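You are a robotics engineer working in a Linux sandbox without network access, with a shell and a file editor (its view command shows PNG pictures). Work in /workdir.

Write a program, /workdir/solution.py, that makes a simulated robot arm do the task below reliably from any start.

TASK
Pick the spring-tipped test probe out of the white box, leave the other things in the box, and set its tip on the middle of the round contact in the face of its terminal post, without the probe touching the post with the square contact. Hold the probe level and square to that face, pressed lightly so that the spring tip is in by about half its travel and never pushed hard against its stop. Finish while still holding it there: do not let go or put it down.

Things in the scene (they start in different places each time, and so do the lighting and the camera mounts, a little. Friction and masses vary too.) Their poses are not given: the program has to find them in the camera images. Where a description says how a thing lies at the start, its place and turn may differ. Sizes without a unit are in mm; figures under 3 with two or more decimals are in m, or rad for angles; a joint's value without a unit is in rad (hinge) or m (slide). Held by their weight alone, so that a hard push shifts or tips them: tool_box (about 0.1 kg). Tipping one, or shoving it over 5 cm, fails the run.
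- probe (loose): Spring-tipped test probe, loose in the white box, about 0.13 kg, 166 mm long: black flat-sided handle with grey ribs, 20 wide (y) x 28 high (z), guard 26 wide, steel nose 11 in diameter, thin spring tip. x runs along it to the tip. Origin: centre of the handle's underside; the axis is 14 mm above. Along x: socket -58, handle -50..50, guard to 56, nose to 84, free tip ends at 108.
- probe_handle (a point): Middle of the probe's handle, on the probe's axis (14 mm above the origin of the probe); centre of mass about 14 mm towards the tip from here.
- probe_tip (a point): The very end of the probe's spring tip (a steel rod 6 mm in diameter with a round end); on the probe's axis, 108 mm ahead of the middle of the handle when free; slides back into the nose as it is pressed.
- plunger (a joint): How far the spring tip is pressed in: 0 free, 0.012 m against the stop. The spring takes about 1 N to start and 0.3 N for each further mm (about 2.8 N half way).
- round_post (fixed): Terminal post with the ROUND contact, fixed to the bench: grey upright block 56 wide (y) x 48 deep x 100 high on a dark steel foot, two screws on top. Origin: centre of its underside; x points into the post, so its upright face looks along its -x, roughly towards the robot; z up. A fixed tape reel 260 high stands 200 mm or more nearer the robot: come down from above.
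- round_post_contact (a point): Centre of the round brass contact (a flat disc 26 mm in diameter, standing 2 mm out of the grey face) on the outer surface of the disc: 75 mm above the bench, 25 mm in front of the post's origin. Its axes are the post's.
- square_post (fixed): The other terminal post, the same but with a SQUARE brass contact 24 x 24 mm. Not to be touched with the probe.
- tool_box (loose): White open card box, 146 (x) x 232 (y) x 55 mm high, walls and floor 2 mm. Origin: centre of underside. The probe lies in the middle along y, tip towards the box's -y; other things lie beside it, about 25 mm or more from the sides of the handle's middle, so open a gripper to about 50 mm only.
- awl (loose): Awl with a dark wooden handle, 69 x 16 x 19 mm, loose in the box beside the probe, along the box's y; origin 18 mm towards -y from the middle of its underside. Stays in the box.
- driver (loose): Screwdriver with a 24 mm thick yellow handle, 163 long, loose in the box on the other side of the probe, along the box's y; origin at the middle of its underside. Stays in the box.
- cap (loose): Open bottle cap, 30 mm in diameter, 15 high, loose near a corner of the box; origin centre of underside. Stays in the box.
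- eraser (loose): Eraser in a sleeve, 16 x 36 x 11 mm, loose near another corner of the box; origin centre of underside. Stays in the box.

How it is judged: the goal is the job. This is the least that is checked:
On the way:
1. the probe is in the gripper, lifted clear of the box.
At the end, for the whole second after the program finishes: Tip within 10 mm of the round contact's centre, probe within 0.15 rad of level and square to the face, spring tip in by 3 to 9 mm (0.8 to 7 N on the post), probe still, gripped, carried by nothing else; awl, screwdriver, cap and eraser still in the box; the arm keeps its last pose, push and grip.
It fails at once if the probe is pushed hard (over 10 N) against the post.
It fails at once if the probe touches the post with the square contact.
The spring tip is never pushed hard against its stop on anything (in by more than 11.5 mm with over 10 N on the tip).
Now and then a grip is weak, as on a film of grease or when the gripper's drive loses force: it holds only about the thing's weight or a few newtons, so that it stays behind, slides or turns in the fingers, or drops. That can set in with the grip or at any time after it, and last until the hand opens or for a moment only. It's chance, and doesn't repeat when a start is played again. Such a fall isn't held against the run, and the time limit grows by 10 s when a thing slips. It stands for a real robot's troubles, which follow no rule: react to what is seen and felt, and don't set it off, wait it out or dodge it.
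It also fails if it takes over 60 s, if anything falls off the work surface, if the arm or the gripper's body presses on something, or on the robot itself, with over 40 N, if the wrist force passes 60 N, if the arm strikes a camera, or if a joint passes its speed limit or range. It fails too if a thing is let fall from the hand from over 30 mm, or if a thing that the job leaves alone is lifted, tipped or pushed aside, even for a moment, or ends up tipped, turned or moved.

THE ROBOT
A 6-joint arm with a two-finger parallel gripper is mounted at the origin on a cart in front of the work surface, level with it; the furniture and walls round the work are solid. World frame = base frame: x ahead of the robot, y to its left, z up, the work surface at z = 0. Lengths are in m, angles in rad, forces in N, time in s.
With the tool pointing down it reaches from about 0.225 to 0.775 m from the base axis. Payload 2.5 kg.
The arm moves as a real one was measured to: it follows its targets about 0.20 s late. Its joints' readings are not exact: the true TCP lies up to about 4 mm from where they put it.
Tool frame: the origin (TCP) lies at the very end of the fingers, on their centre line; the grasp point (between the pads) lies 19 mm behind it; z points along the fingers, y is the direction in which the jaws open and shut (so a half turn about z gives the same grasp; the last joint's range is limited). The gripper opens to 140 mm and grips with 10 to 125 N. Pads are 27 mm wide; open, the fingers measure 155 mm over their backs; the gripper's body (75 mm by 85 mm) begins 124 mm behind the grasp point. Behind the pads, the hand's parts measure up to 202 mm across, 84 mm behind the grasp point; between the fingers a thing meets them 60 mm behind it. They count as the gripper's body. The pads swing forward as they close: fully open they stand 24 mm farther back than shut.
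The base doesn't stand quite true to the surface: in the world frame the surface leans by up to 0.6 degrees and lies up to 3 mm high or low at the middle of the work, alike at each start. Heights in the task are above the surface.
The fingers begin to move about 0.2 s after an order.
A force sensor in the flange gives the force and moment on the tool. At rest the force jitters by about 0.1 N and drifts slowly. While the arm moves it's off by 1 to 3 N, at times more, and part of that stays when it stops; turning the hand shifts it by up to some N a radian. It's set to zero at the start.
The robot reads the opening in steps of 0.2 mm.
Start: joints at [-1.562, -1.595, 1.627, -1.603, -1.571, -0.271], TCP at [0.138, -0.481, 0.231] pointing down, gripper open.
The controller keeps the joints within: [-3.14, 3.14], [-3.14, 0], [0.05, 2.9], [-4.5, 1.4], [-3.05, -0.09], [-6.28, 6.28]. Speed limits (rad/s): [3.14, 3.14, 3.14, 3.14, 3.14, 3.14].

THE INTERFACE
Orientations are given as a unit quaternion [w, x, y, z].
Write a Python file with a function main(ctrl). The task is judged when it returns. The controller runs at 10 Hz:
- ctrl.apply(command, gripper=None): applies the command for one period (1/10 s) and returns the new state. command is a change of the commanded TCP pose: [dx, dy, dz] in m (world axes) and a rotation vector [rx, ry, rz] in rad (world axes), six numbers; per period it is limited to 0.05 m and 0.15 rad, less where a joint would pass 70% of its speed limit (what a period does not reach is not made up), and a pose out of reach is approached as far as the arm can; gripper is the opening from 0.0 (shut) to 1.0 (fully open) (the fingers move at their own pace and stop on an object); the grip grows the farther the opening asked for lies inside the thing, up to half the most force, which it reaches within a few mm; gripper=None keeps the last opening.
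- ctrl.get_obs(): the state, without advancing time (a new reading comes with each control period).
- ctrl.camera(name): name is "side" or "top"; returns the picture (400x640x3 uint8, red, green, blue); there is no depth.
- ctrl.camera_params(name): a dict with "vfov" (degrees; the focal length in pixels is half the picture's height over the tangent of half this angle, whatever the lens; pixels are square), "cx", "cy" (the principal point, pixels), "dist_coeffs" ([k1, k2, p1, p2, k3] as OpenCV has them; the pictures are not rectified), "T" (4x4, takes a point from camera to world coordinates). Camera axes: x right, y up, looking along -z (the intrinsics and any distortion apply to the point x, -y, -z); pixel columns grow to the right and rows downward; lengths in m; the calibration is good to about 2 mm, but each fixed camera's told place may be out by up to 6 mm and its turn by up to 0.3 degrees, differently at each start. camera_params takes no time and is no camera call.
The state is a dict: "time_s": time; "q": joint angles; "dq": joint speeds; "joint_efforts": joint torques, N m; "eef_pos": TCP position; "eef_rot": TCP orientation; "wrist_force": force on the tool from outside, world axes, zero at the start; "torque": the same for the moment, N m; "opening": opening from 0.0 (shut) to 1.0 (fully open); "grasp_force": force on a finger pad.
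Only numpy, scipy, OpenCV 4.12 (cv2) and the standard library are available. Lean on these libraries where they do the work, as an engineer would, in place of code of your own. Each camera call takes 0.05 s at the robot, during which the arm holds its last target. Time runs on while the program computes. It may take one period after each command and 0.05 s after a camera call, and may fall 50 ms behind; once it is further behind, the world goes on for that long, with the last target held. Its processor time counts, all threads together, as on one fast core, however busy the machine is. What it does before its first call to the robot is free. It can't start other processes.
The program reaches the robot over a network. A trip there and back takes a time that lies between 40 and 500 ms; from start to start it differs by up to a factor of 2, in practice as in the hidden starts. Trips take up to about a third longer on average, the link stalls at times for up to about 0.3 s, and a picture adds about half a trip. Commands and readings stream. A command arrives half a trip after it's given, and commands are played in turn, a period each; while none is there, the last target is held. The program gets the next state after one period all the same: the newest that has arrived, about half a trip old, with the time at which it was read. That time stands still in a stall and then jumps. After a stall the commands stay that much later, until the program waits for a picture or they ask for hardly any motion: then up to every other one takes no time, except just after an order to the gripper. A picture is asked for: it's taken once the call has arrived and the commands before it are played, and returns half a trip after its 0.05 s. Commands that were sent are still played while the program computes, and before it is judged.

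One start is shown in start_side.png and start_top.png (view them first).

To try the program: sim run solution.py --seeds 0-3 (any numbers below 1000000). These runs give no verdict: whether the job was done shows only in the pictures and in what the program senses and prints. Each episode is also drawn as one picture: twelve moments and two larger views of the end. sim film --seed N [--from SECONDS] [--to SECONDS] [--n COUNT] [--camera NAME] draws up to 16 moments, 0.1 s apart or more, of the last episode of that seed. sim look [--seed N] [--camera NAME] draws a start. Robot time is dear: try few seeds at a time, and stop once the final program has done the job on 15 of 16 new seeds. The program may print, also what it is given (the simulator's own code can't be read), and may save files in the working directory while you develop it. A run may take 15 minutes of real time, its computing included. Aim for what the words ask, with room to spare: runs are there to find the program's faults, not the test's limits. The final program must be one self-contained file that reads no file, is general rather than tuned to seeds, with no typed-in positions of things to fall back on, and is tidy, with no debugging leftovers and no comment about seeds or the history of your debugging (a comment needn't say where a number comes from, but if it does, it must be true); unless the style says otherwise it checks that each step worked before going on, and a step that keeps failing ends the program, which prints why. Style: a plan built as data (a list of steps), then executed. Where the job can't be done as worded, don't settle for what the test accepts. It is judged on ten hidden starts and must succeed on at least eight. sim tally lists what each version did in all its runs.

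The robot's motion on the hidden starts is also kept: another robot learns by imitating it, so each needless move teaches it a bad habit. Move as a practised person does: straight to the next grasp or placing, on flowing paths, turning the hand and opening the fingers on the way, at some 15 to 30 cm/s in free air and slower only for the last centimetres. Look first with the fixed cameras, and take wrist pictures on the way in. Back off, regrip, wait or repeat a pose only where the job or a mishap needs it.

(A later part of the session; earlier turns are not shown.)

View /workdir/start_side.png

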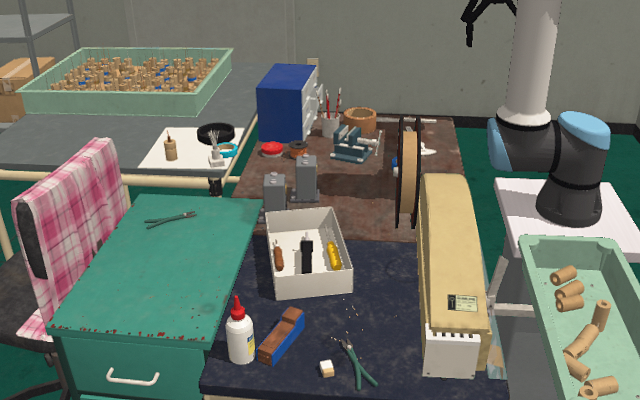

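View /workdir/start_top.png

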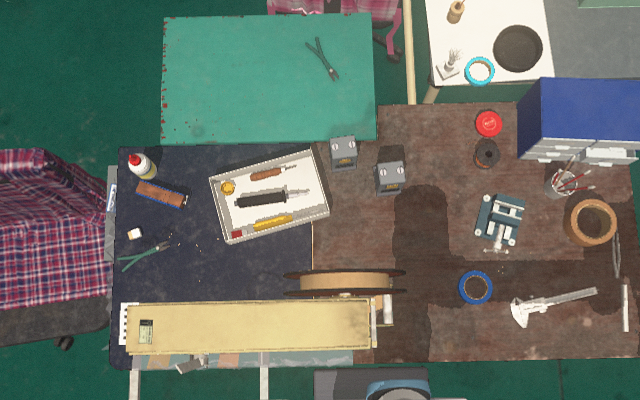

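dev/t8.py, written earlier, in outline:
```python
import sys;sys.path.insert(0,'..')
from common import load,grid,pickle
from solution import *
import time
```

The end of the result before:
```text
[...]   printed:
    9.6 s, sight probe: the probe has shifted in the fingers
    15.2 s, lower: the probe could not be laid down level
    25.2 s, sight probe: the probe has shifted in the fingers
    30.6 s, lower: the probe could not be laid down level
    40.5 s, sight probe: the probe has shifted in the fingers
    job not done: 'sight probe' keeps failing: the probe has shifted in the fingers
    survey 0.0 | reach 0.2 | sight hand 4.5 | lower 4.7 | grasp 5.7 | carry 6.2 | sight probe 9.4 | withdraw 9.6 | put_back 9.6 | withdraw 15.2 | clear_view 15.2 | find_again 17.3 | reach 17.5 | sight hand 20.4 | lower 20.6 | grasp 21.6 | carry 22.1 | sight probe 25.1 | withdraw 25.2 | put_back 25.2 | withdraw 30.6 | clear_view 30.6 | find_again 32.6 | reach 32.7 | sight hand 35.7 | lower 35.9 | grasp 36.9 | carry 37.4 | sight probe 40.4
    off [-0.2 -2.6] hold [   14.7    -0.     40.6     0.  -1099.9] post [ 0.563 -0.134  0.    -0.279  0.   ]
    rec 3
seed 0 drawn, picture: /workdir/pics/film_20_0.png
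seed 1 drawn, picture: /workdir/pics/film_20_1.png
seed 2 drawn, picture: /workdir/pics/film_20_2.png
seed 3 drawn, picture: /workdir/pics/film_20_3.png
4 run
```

```bash
cd /workdir/dev; cat > v2.py <<'E'
from t8 import *
import sys
L=[]
for n in sys.argv[1:]:
    d=pickle.load(open('r_%03d.pkl'%int(n),'rb'));j=d['job'];s=j['side']
    for tag,cam,p,o in d['pics'][2:]:
        if cam!='side':continue
        R=Rotation.from_quat(np.roll(o['eef_rot'],-1)).as_matrix();h=np.r_[o['eef_pos'],np.arctan2(R[1,0],R[0,0]),0]+d['off']
        hid=[place(REEL[0][0],j['reel'])]
        sc,q=find_held_probe(s,p,h,GOOD_HOLD,[-.08,0,.08],hid);sc2,q2=find_held_probe(s,p,h,GOOD_HOLD,np.arange(-1.6,1.61,.1),hid)
        print(n,tag,round(sc,2),round(sc2,2),(turn(h).inv().apply(q[:3]-h[:3])*1e3).round(1),q[4].round(3),q2[4].round(3))
        L.append(show(s,p,posed(PROBE_BODY+PROBE_STEEL,q2),h[:3],60,45,5))
cv2.imwrite('a.png',grid(L,3))
E
python3 v2.py 0 1 2 3
cat > v3.py <<'E'
import pickle,sys,numpy as np
d=pickle.load(open('r_%03d.pkl'%int(sys.argv[1]),'rb'))
for l in d['log']:
    if float(sys.argv[2])<l['time_s']<float(sys.argv[3]): print(l['tag'],round(l['time_s'],2),(l['eef_pos']*1e3).round(1),l['wrist_force'].round(1),l['torque'].round(2),round(l['opening']*140,1),round(l['grasp_force'],1))
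E
python3 v3.py 2 10 15.5
```

View /workdir/dev/a.png

```text
0 sight probe 0.78 0.78 [-18.4   0.    5.8] -0.002 -0.002
0 confirm 0.82 0.82 [-18.9  -0.    7.4] 0.01 0.01
1 sight probe 0.86 0.86 [-20.8   0.    7.6] 0.01 0.01
1 confirm 0.84 0.84 [-20.8  -0.    6.4] -0.014 -0.014
2 sight probe 0.88 0.88 [-9.5 -0.   6.5] -0.0 -0.0
2 sight probe 0.89 0.89 [-10.1   0.    3.2] 0.004 0.004
2 sight probe 0.88 0.88 [-10.1   0.    1.9] 0.004 0.004
3 sight probe 0.62 0.74 [ 3.3 -0.   8.2] -0.008 1.56
3 sight probe 0.51 0.66 [-1.5  0.  24.7] -0.245 -1.066
3 sight probe 0.5 0.68 [-1.   0.  25.4] -0.238 -1.1
Traceback (most recent call last):
  File "/workdir/dev/v3.py", line 2, in <module>
    d=pickle.load(open('r_%03d.pkl'%int(sys.argv[1]),'rb'))
ModuleNotFoundError: No module named 'solution'
```

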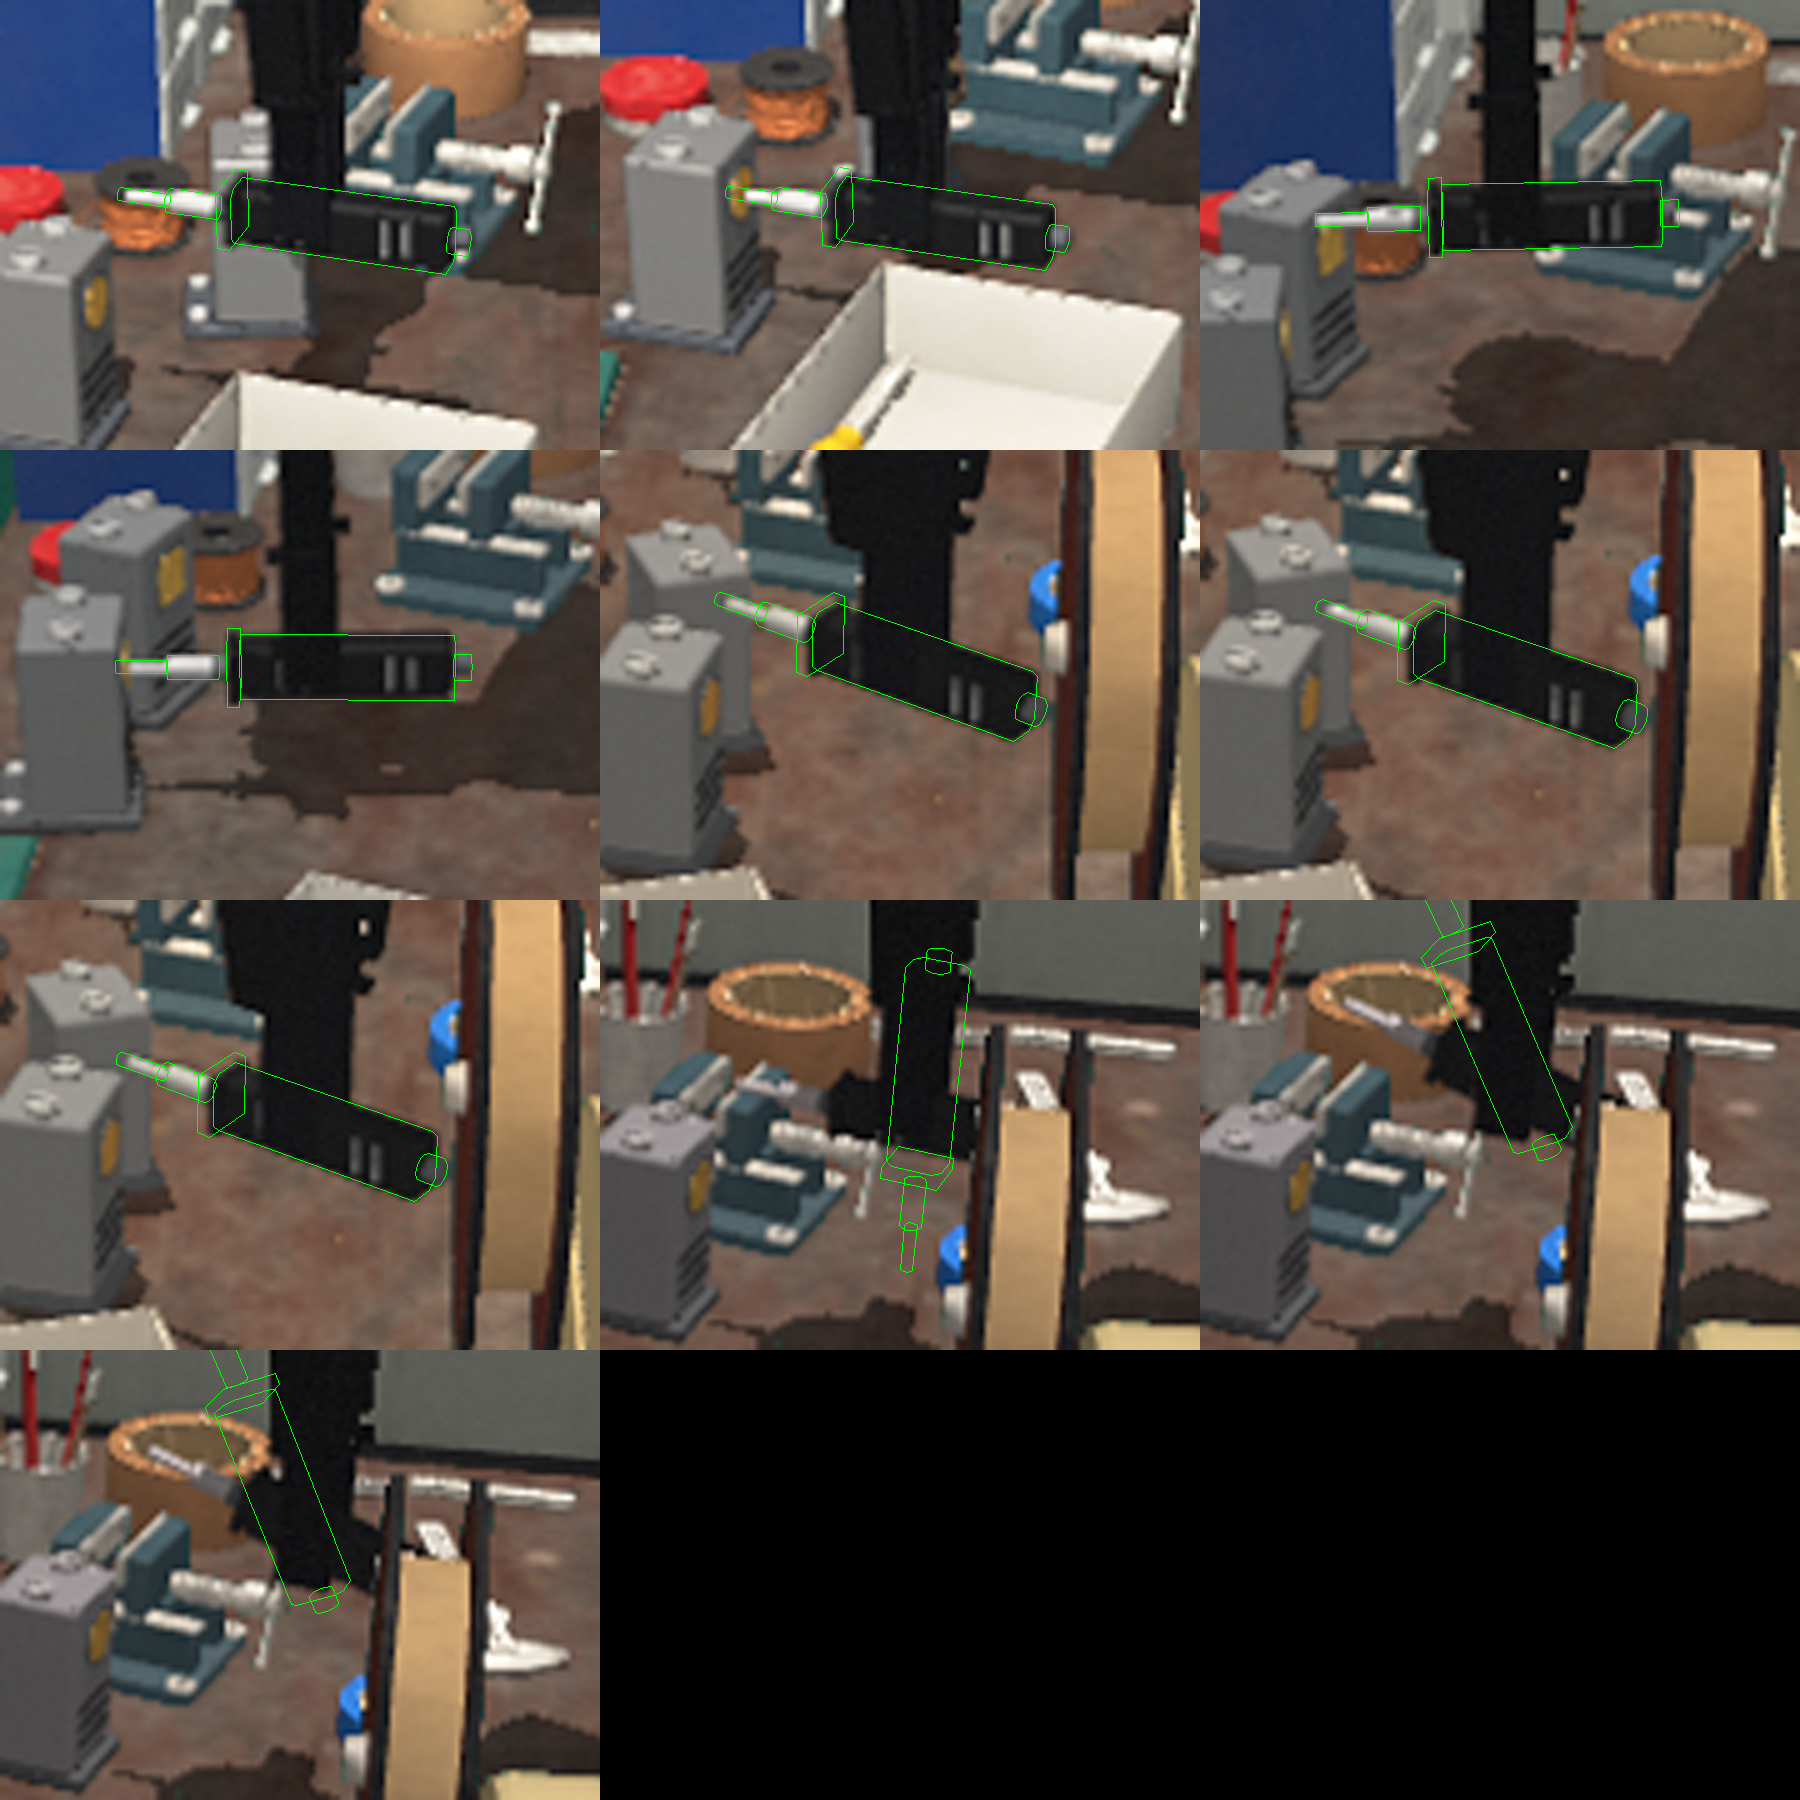

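```bash
cd /workdir/dev; sed -i '1i import sys;sys.path.insert(0,"..")' v3.py; python3 v3.py 2 10 17.3; echo; python3 v3.py 1 5 14
```

```text
come down 10.04 [474.9 115.6  94.8] [ 3.   3.4 -1. ] [ 0.04 -0.03  0.07] 16.9 63.0
come down 10.13 [474.7 115.8  87.2] [ 2.6  3.6 -1.2] [ 0.05 -0.02  0.08] 16.9 63.0
come down 10.24 [474.5 115.8  79.7] [ 2.4  3.7 -1.1] [ 0.05 -0.02  0.07] 16.9 63.0
press 10.34 [474.3 115.9  74.4] [ 2.7  3.5 -1.5] [ 0.04 -0.03  0.07] 16.9 63.0
press 10.43 [474.3 115.9  71.4] [ 2.3  3.9 -1.3] [0.03 0.   0.07] 16.9 63.0
press 10.53 [474.9 115.5  69.5] [ 2.4  3.9 -1.6] [ 0.05 -0.01  0.07] 16.9 63.0
press 10.64 [476.  114.8  68.8] [ 2.3  3.6 -1.5] [ 0.04 -0.02  0.08] 16.9 63.0
press 10.74 [477.2 114.   68.6] [ 2.5  3.8 -1.4] [ 0.04 -0.02  0.07] 16.9 63.0
press 10.84 [478.5 113.1  68.5] [ 2.2  3.9 -1.3] [ 0.05 -0.03  0.07] 16.9 63.0
press 10.94 [479.9 112.3  68.4] [ 2.3  4.  -1.2] [ 0.04 -0.03  0.06] 16.9 63.0
press 11.04 [481.2 111.4  68.4] [ 2.1  3.7 -1.5] [ 0.04 -0.03  0.08] 16.9 63.0
press 11.14 [482.5 110.6  68.4] [ 2.3  3.9 -1.7] [ 0.04 -0.02  0.07] 16.9 63.0
press 11.24 [483.9 109.7  68.4] [ 2.   3.9 -1.7] [ 0.05 -0.01  0.07] 16.9 63.0
press 11.34 [485.2 108.8  68.4] [ 2.   4.  -1.6] [ 0.05 -0.02  0.06] 16.9 63.0
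press 11.43 [486.5 108.   68.4] [ 1.9  3.7 -1.6] [ 0.05 -0.02  0.07] 16.9 63.0
press 11.54 [487.7 107.1  68.3] [ 0.6  4.3 -1.2] [0.18 0.42 0.03] 16.9 63.0
press 11.64 [489.  106.3  68.3] [ 0.5  4.3 -1.2] [0.24 0.55 0.02] 16.9 63.0
press 11.73 [490.2 105.5  68.3] [ 0.1  4.4 -1.5] [0.28 0.67 0.02] 16.9 63.0
press 11.83 [491.1 104.9  68.2] [-0.4  4.5 -1. ] [0.31 0.78 0.01] 16.9 63.0
press 11.94 [491.7 104.5  68.2] [-0.5  4.5 -1.1] [0.33 0.85 0.  ] 16.9 63.0
press 12.04 [492.  104.3  68.2] [-0.2  4.4 -1. ] [ 0.34  0.89 -0.  ] 16.9 63.0
swing square 12.14 [492.1 104.2  68.2] [-0.8  4.6 -1.2] [ 0.34  0.9  -0.01] 16.9 63.0
swing square 12.24 [492.1 104.   68.3] [-0.6  4.8 -0.7] [ 0.34  0.91 -0.01] 16.9 63.0
swing square 12.34 [491.5 103.1  68.2] [-0.3  4.6 -1.1] [ 0.33  0.92 -0.  ] 16.9 63.1
swing square 12.44 [490.5 101.3  68.2] [-0.3  4.8 -0.6] [0.32 0.91 0.  ] 16.9 63.1
swing square 12.54 [489.3  99.2  68.2] [-0.6  5.2 -0.8] [0.32 0.91 0.02] 16.9 63.1
swing square 12.64 [488.1  96.9  68.2] [-0.4  5.4 -0.7] [0.29 0.91 0.02] 16.9 63.1
swing square 12.72 [487.1  94.8  68.3] [-0.6  5.  -0.7] [0.28 0.91 0.04] 16.9 63.1
swing square 12.84 [485.7  91.9  68.3] [ 0.1  5.7 -0.9] [0.26 0.9  0.04] 16.9 63.1
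swing square 12.94 [484.6  89.5  68.3] [ 0.   5.9 -0.7] [0.23 0.9  0.04] 16.9 63.1
swing square 13.04 [483.8  87.3  68.3] [-0.4  5.8 -0.5] [0.21 0.9  0.04] 16.9 63.1
swing square 13.14 [483.1  85.4  68.3] [-0.3  6.1 -0.4] [0.2  0.9  0.05] 16.9 63.1
swing square 13.23 [482.5  83.9  68.3] [-0.1  6.  -0.7] [0.19 0.91 0.07] 16.9 63.1
swing square 13.34 [482.   82.5  68.2] [ 0.   6.2 -1. ] [0.2  0.9  0.05] 16.9 63.1
swing square 13.44 [481.7  81.5  68.2] [-0.5  5.9 -1.1] [0.19 0.9  0.07] 16.9 63.1
swing square 13.54 [481.5  80.7  68.2] [-0.2  6.2 -0.9] [0.19 0.91 0.08] 16.9 63.1
swing square 13.64 [481.4  80.3  68.3] [-0.2  6.1 -1.2] [0.18 0.9  0.06] 16.9 63.1
swing square 13.74 [481.3  80.1  68.3] [-0.   6.1 -0.9] [0.18 0.9  0.07] 16.9 63.1
swing square 13.83 [481.3  80.   68.3] [-0.   6.1 -1.2] [0.18 0.9  0.07] 16.9 63.1
swing square 13.94 [481.3  80.   68.2] [-0.2  6.2 -1.3] [0.17 0.91 0.07] 16.9 63.1
swing square 14.04 [481.3  80.   68.2] [-0.2  6.3 -1. ] [0.17 0.91 0.05] 16.9 63.1
swing square 14.14 [481.3  80.   68.2] [-0.5  6.2 -1.1] [0.17 0.91 0.06] 16.9 63.1
swing square 14.22 [481.3  80.   68.2] [-0.2  6.3 -1.3] [0.18 0.91 0.07] 16.9 63.1
swing square 14.33 [481.3  80.   68.2] [-0.2  6.  -1.2] [0.16 0.9  0.07] 16.9 63.1
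swing square 14.44 [481.2  80.   68.2] [-0.4  6.3 -1.5] [0.17 0.91 0.07] 16.9 63.1
swing square 14.54 [481.3  80.   68.2] [-0.2  6.4 -1. ] [0.16 0.91 0.07] 16.9 63.1
swing square 14.64 [481.3  80.   68.2] [-0.4  6.4 -1.1] [0.16 0.91 0.06] 16.9 63.1
swing square 14.74 [481.3  80.   68.2] [-0.4  6.2 -1. ] [0.17 0.9  0.06] 16.9 63.1
swing square 14.84 [481.2  80.   68.2] [-0.2  6.2 -1. ] [0.16 0.91 0.06] 16.9 63.1
swing square 14.94 [481.3  80.   68.3] [-0.4  6.4 -1.2] [0.16 0.9  0.07] 16.9 63.1
withdraw 15.04 [481.3  80.   68.2] [-0.1  6.3 -1.1] [0.17 0.91 0.06] 16.9 63.1
withdraw 15.14 [481.3  80.2  68.2] [-0.3  6.2 -1.1] [0.22 0.91 0.08] 16.9 63.1
withdraw 15.24 [481.6  81.2  68.3] [-0.1  6.5 -1.4] [0.3  0.9  0.09] 16.9 63.1
withdraw 15.32 [482.1  82.7  68.3] [-0.1  5.9 -1.4] [0.32 0.9  0.09] 16.9 63.1
withdraw 15.44 [483.   85.4  68.2] [-0.1  5.6 -0.6] [0.32 0.88 0.09] 16.9 63.1
withdraw 15.53 [483.9  87.7  68.3] [-0.5  5.9 -1.3] [0.34 0.89 0.07] 16.9 63.1
withdraw 15.64 [485.   90.5  68.2] [-0.8  5.4 -1.4] [0.36 0.89 0.06] 16.9 63.1
withdraw 15.73 [486.1  92.8  68.2] [-0.4  5.9 -1.6] [0.39 0.89 0.05] 16.9 63.1
withdraw 15.84 [487.4  95.5  68.2] [-0.6  4.9 -1.4] [0.4  0.89 0.05] 16.9 63.1
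withdraw 15.94 [488.6  98.   68.2] [-0.   4.7 -1.1] [0.37 0.9  0.03] 16.9 63.0
withdraw 16.03 [489.9 100.2  68.2] [-1.1  4.6 -1.3] [0.38 0.91 0.01] 16.9 63.0
withdraw 16.13 [491.  102.2  68.2] [-0.5  4.4 -1.6] [0.35 0.85 0.01] 16.9 63.0
withdraw 16.24 [489.7 104.7  68.2] [ 0.6  4.5 -1.3] [0.23 0.61 0.01] 16.9 63.0
withdraw 16.34 [485.5 108.1  68.3] [ 2.8  3.3 -1.4] [ 0.05 -0.08  0.07] 16.9 63.0
withdraw 16.44 [480.3 111.9  69.4] [ 2.   4.1 -2.1] [0.09 0.05 0.07] 16.9 63.0
withdraw 16.54 [477.  114.1  73.5] [ 1.7  3.8 -2. ] [0.08 0.03 0.07] 16.9 63.0
withdraw 16.64 [476.  114.8  80.5] [ 2.6  3.7 -1.7] [0.06 0.   0.07] 16.9 63.0
withdraw 16.74 [476.  114.9  88.7] [ 2.5  4.3 -1.6] [ 0.05 -0.01  0.07] 16.9 63.0
withdraw 16.84 [476.4 114.7  97.4] [ 2.7  3.9 -2.1] [ 0.05 -0.02  0.07] 16.9 63.0
withdraw 16.94 [476.9 114.4 106.2] [ 2.5  3.7 -1.1] [ 0.06 -0.01  0.06] 16.9 63.0
withdraw 17.04 [477.4 114.1 115.1] [ 2.3  3.6 -1.4] [ 0.04 -0.01  0.07] 16.9 63.0

lower 5.17 [556.2 283.3  64. ] [ 4.1 -2.5 -0.1] [-0.06 -0.15  0.  ] 46.0 0.0
lower 5.27 [556.3 283.4  63.4] [ 4.6 -2.5  0.5] [-0.05 -0.16  0.01] 46.0 0.0
lower 5.37 [555.8 283.3  59.7] [ 4.5 -2.1  0.7] [-0.04 -0.16  0.  ] 46.0 0.0
lower 5.46 [555.1 283.3  53.8] [ 4.  -2.4  0.3] [-0.05 -0.15  0.01] 46.0 0.0
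lower 5.56 [554.3 283.3  45.8] [ 4.4 -2.1  0.6] [-0.05 -0.15  0.  ] 46.0 0.0
lower 5.67 [553.6 283.3  36.6] [ 4.9 -2.2  0.5] [-0.06 -0.15  0.  ] 46.0 0.0
lower 5.76 [553.2 283.3  29.2] [ 4.4 -2.3 -0.1] [-0.04 -0.14  0.01] 46.0 0.0
lower 5.87 [552.9 283.2  22.1] [ 4.5 -2.4  0.1] [-0.05 -0.15 -0.  ] 46.0 0.0
lower 5.97 [552.8 283.3  17.3] [ 4.6 -2.4  0.3] [-0.04 -0.15  0.01] 46.0 0.0
lower 6.06 [552.7 283.3  14.4] [ 4.4 -2.  -0.3] [-0.04 -0.15 -0.01] 46.0 0.0
grasp 6.17 [552.7 283.3  12.9] [ 4.1 -2.  -0. ] [-0.04 -0.16  0.01] 46.0 0.0
grasp 6.26 [552.7 283.2  12.3] [ 4.4 -2.1 -0.2] [-0.05 -0.15  0.02] 46.0 0.0
grasp 6.37 [552.7 283.2  12.1] [ 4.4 -2.1 -0.2] [-0.04 -0.17  0.  ] 43.6 0.0
grasp 6.46 [552.8 283.3  12.1] [ 4.4 -2.2 -0.2] [-0.04 -0.16  0.01] 21.5 0.0
grasp 6.56 [553.  283.3  12.4] [ 4.5 -2.3  3.5] [-0.08 -0.13  0.01] 16.9 63.5
grasp 6.66 [553.  283.4  12.4] [ 4.3 -2.   3.9] [-0.08 -0.12  0.02] 16.9 63.5
carry 6.77 [553.1 283.3  12.4] [ 4.4 -2.3  3.9] [-0.09 -0.11  0.01] 16.9 63.5
carry 6.87 [552.7 283.3  12.7] [ 4.2 -2.  -2.2] [-0.05 -0.12  0.01] 16.9 63.0
carry 6.96 [552.5 283.2  15.5] [ 4.  -2.3 -2.5] [-0.05 -0.14  0.  ] 16.9 63.0
carry 7.06 [552.5 283.2  23.6] [ 4.1 -2.1 -2.5] [-0.04 -0.14  0.01] 16.9 63.0
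carry 7.17 [552.7 283.2  38.4] [ 4.5 -1.4 -1.7] [-0.05 -0.16 -0.  ] 16.9 63.0
carry 7.27 [552.9 283.3  56.7] [ 3.8 -1.6 -2.2] [-0.04 -0.15  0.  ] 16.9 63.0
carry 7.36 [553.2 283.1  75.4] [ 4.5 -1.8 -1.6] [-0.   -0.13 -0.  ] 16.9 63.0
carry 7.47 [553.6 280.7  96.8] [ 4.  -0.7 -0.9] [ 0.09 -0.15 -0.  ] 16.9 63.0
carry 7.57 [554.  273.3 110.9] [ 4.  -0.9 -1.3] [ 0.06 -0.12  0.01] 16.9 63.0
carry 7.66 [554.6 263.5 118.8] [ 3.1 -1.  -1.3] [ 0.02 -0.12  0.01] 16.9 63.0
carry 7.77 [555.5 250.3 124. ] [ 2.5 -0.3 -1.4] [ 0.02 -0.09 -0.  ] 16.9 63.0
carry 7.87 [556.4 237.3 126.6] [ 2.2 -0.2 -1.1] [ 0.02 -0.08 -0.01] 16.9 63.0
carry 7.96 [557.3 225.2 127.9] [ 1.1  0.  -1.6] [ 0.02 -0.05  0.  ] 16.9 63.0
carry 8.06 [558.3 211.9 128.5] [ 0.7  0.4 -2.1] [ 0.02 -0.04  0.  ] 16.9 63.0
carry 8.16 [559.3 198.6 128.8] [-0.6  0.1 -1.7] [ 0.03 -0.   -0.  ] 16.9 63.0
carry 8.25 [560.2 186.6 128.9] [-0.7 -0.1 -1.4] [0.03 0.02 0.01] 16.9 63.0
carry 8.37 [561.3 171.6 128.9] [-2.  -0.3 -1.8] [0.05 0.05 0.01] 16.9 63.0
carry 8.46 [562.2 159.6 128.9] [-2.7  0.5 -1.4] [ 0.02  0.07 -0.01] 16.9 63.0
carry 8.57 [563.3 145.2 128.9] [-2.7  0.1 -2.1] [0.02 0.11 0.02] 16.9 63.0
carry 8.66 [564.3 133.  128.9] [-4.  -0.9 -2.4] [0.02 0.14 0.01] 16.9 63.0
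carry 8.76 [565.2 119.7 128.9] [-3.6  0.3 -1.6] [0.02 0.15 0.02] 16.9 63.0
carry 8.86 [566.3 106.4 128.9] [-5.8 -0.4 -2.4] [0.01 0.17 0.02] 16.9 63.0
carry 8.97 [567.4  92.  128.9] [-6.6 -1.6 -0.9] [-0.01  0.19  0.04] 16.9 63.0
carry 9.07 [568.3  78.6 128.9] [-7.3 -1.7 -1.4] [-0.03  0.22  0.04] 16.9 63.0
carry 9.16 [569.3  66.4 128.9] [-7.1 -1.4 -1.4] [-0.04  0.25  0.05] 16.9 63.0
carry 9.27 [570.4  52.  128.9] [-7.5 -2.1 -1.4] [-0.04  0.26  0.06] 16.9 63.0
carry 9.37 [571.4  38.6 128.9] [-8.6 -2.7 -1.7] [-0.07  0.29  0.06] 16.9 63.0
carry 9.45 [572.2  27.6 128.9] [-8.8 -3.3 -1.1] [-0.11  0.29  0.06] 16.9 63.0
carry 9.56 [573.2  14.1 128.9] [-9.1 -4.1 -1.6] [-0.16  0.31  0.07] 16.9 63.0
carry 9.67 [574.    3.  128.9] [-9.8 -5.4 -1. ] [-0.21  0.33  0.09] 16.9 63.0
carry 9.77 [574.5  -4.8 128.9] [-10.4  -5.   -1.3] [-0.2   0.33  0.09] 16.9 63.0
carry 9.86 [574.9  -9.9 128.8] [-10.6  -5.6  -1.6] [-0.22  0.32  0.09] 16.9 63.0
carry 9.96 [575.1 -12.9 128.9] [-10.3  -5.8  -1.5] [-0.22  0.34  0.08] 16.9 63.0
carry 10.06 [575.2 -14.2 128.9] [-10.   -5.   -1.4] [-0.18  0.34  0.1 ] 16.9 63.0
come down 10.37 [575.2 -14.9 128.9] [-10.4  -5.3  -1.4] [-0.17  0.32  0.1 ] 16.9 63.0
come down 10.47 [575.6 -14.9 128.3] [-9.9 -5.  -0.9] [-0.16  0.34  0.09] 16.9 63.0
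come down 10.57 [576.7 -14.8 124.8] [-10.4  -5.9  -0.8] [-0.17  0.35  0.09] 16.9 63.0
come down 10.67 [578.3 -14.7 118.4] [-9.7 -5.9 -0.5] [-0.17  0.34  0.09] 16.9 63.0
come down 10.76 [579.5 -14.5 111.1] [-10.7  -6.1  -0.7] [-0.17  0.35  0.09] 16.9 63.0
come down 10.86 [580.6 -14.4 102.6] [-10.4  -5.8  -1.3] [-0.17  0.35  0.09] 16.9 63.0
come down 10.97 [581.3 -14.3  93.1] [-10.   -5.4  -1.5] [-0.18  0.34  0.09] 16.9 63.0
come down 11.06 [581.7 -14.3  85.6] [-9.9 -5.7 -1.5] [-0.18  0.36  0.08] 16.9 63.0
come down 11.17 [581.9 -14.2  78.1] [-10.9  -5.5  -1.9] [-0.16  0.36  0.09] 16.9 63.0
come down 11.26 [582.  -14.2  73.4] [-10.6  -6.   -1.6] [-0.18  0.36  0.09] 16.9 63.0
press 11.37 [582.  -14.2  69.8] [-10.6  -5.7  -1.6] [-0.17  0.37  0.09] 16.9 63.0
press 11.46 [582.1 -14.2  68.5] [-10.   -5.7  -1.6] [-0.17  0.38  0.09] 16.9 63.0
press 11.55 [582.8 -14.1  67.9] [-10.2  -5.3  -1.4] [-0.17  0.38  0.08] 16.9 63.0
press 11.66 [584.1 -13.9  67.7] [-10.3  -5.8  -1.2] [-0.17  0.36  0.08] 16.9 63.0
press 11.77 [585.7 -13.8  67.6] [-10.4  -5.9  -1.6] [-0.18  0.36  0.08] 16.9 63.0
press 11.87 [587.2 -13.6  67.6] [-10.7  -5.8  -1.6] [-0.17  0.35  0.09] 16.9 63.0
press 11.96 [588.7 -13.5  67.6] [-9.9 -5.7 -1.7] [-0.17  0.36  0.08] 16.9 63.0
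press 12.07 [590.4 -13.3  67.5] [-10.1  -5.9  -1.7] [-0.18  0.37  0.09] 16.9 63.0
press 12.17 [591.8 -13.2  67.5] [-11.8  -5.9  -1.6] [-0.23  0.8   0.09] 16.9 63.0
press 12.27 [593.4 -13.   67.5] [-12.6  -5.9  -1.3] [-0.23  0.94  0.09] 16.9 63.0
press 12.37 [594.8 -12.9  67.4] [-12.5  -5.6  -1.1] [-0.25  1.06  0.09] 16.9 63.0
press 12.47 [595.5 -12.8  67.4] [-12.9  -5.6  -1. ] [-0.29  1.13  0.08] 16.9 63.0
press 12.56 [595.7 -12.8  67.5] [-12.9  -5.8  -1.1] [-0.28  1.15  0.08] 16.9 63.0
swing square 12.65 [595.8 -12.7  67.4] [-12.8  -5.8  -0.9] [-0.28  1.16  0.08] 16.9 63.0
swing square 12.77 [595.9 -12.7  67.4] [-12.8  -6.   -1. ] [-0.28  1.18  0.08] 16.9 63.0
swing square 12.87 [595.9 -12.7  67.4] [-12.9  -5.9  -1. ] [-0.28  1.17  0.08] 16.9 63.0
confirm 13.16 [595.9 -12.7  67.4] [-12.9  -6.   -1. ] [-0.28  1.17  0.08] 16.9 63.0
```

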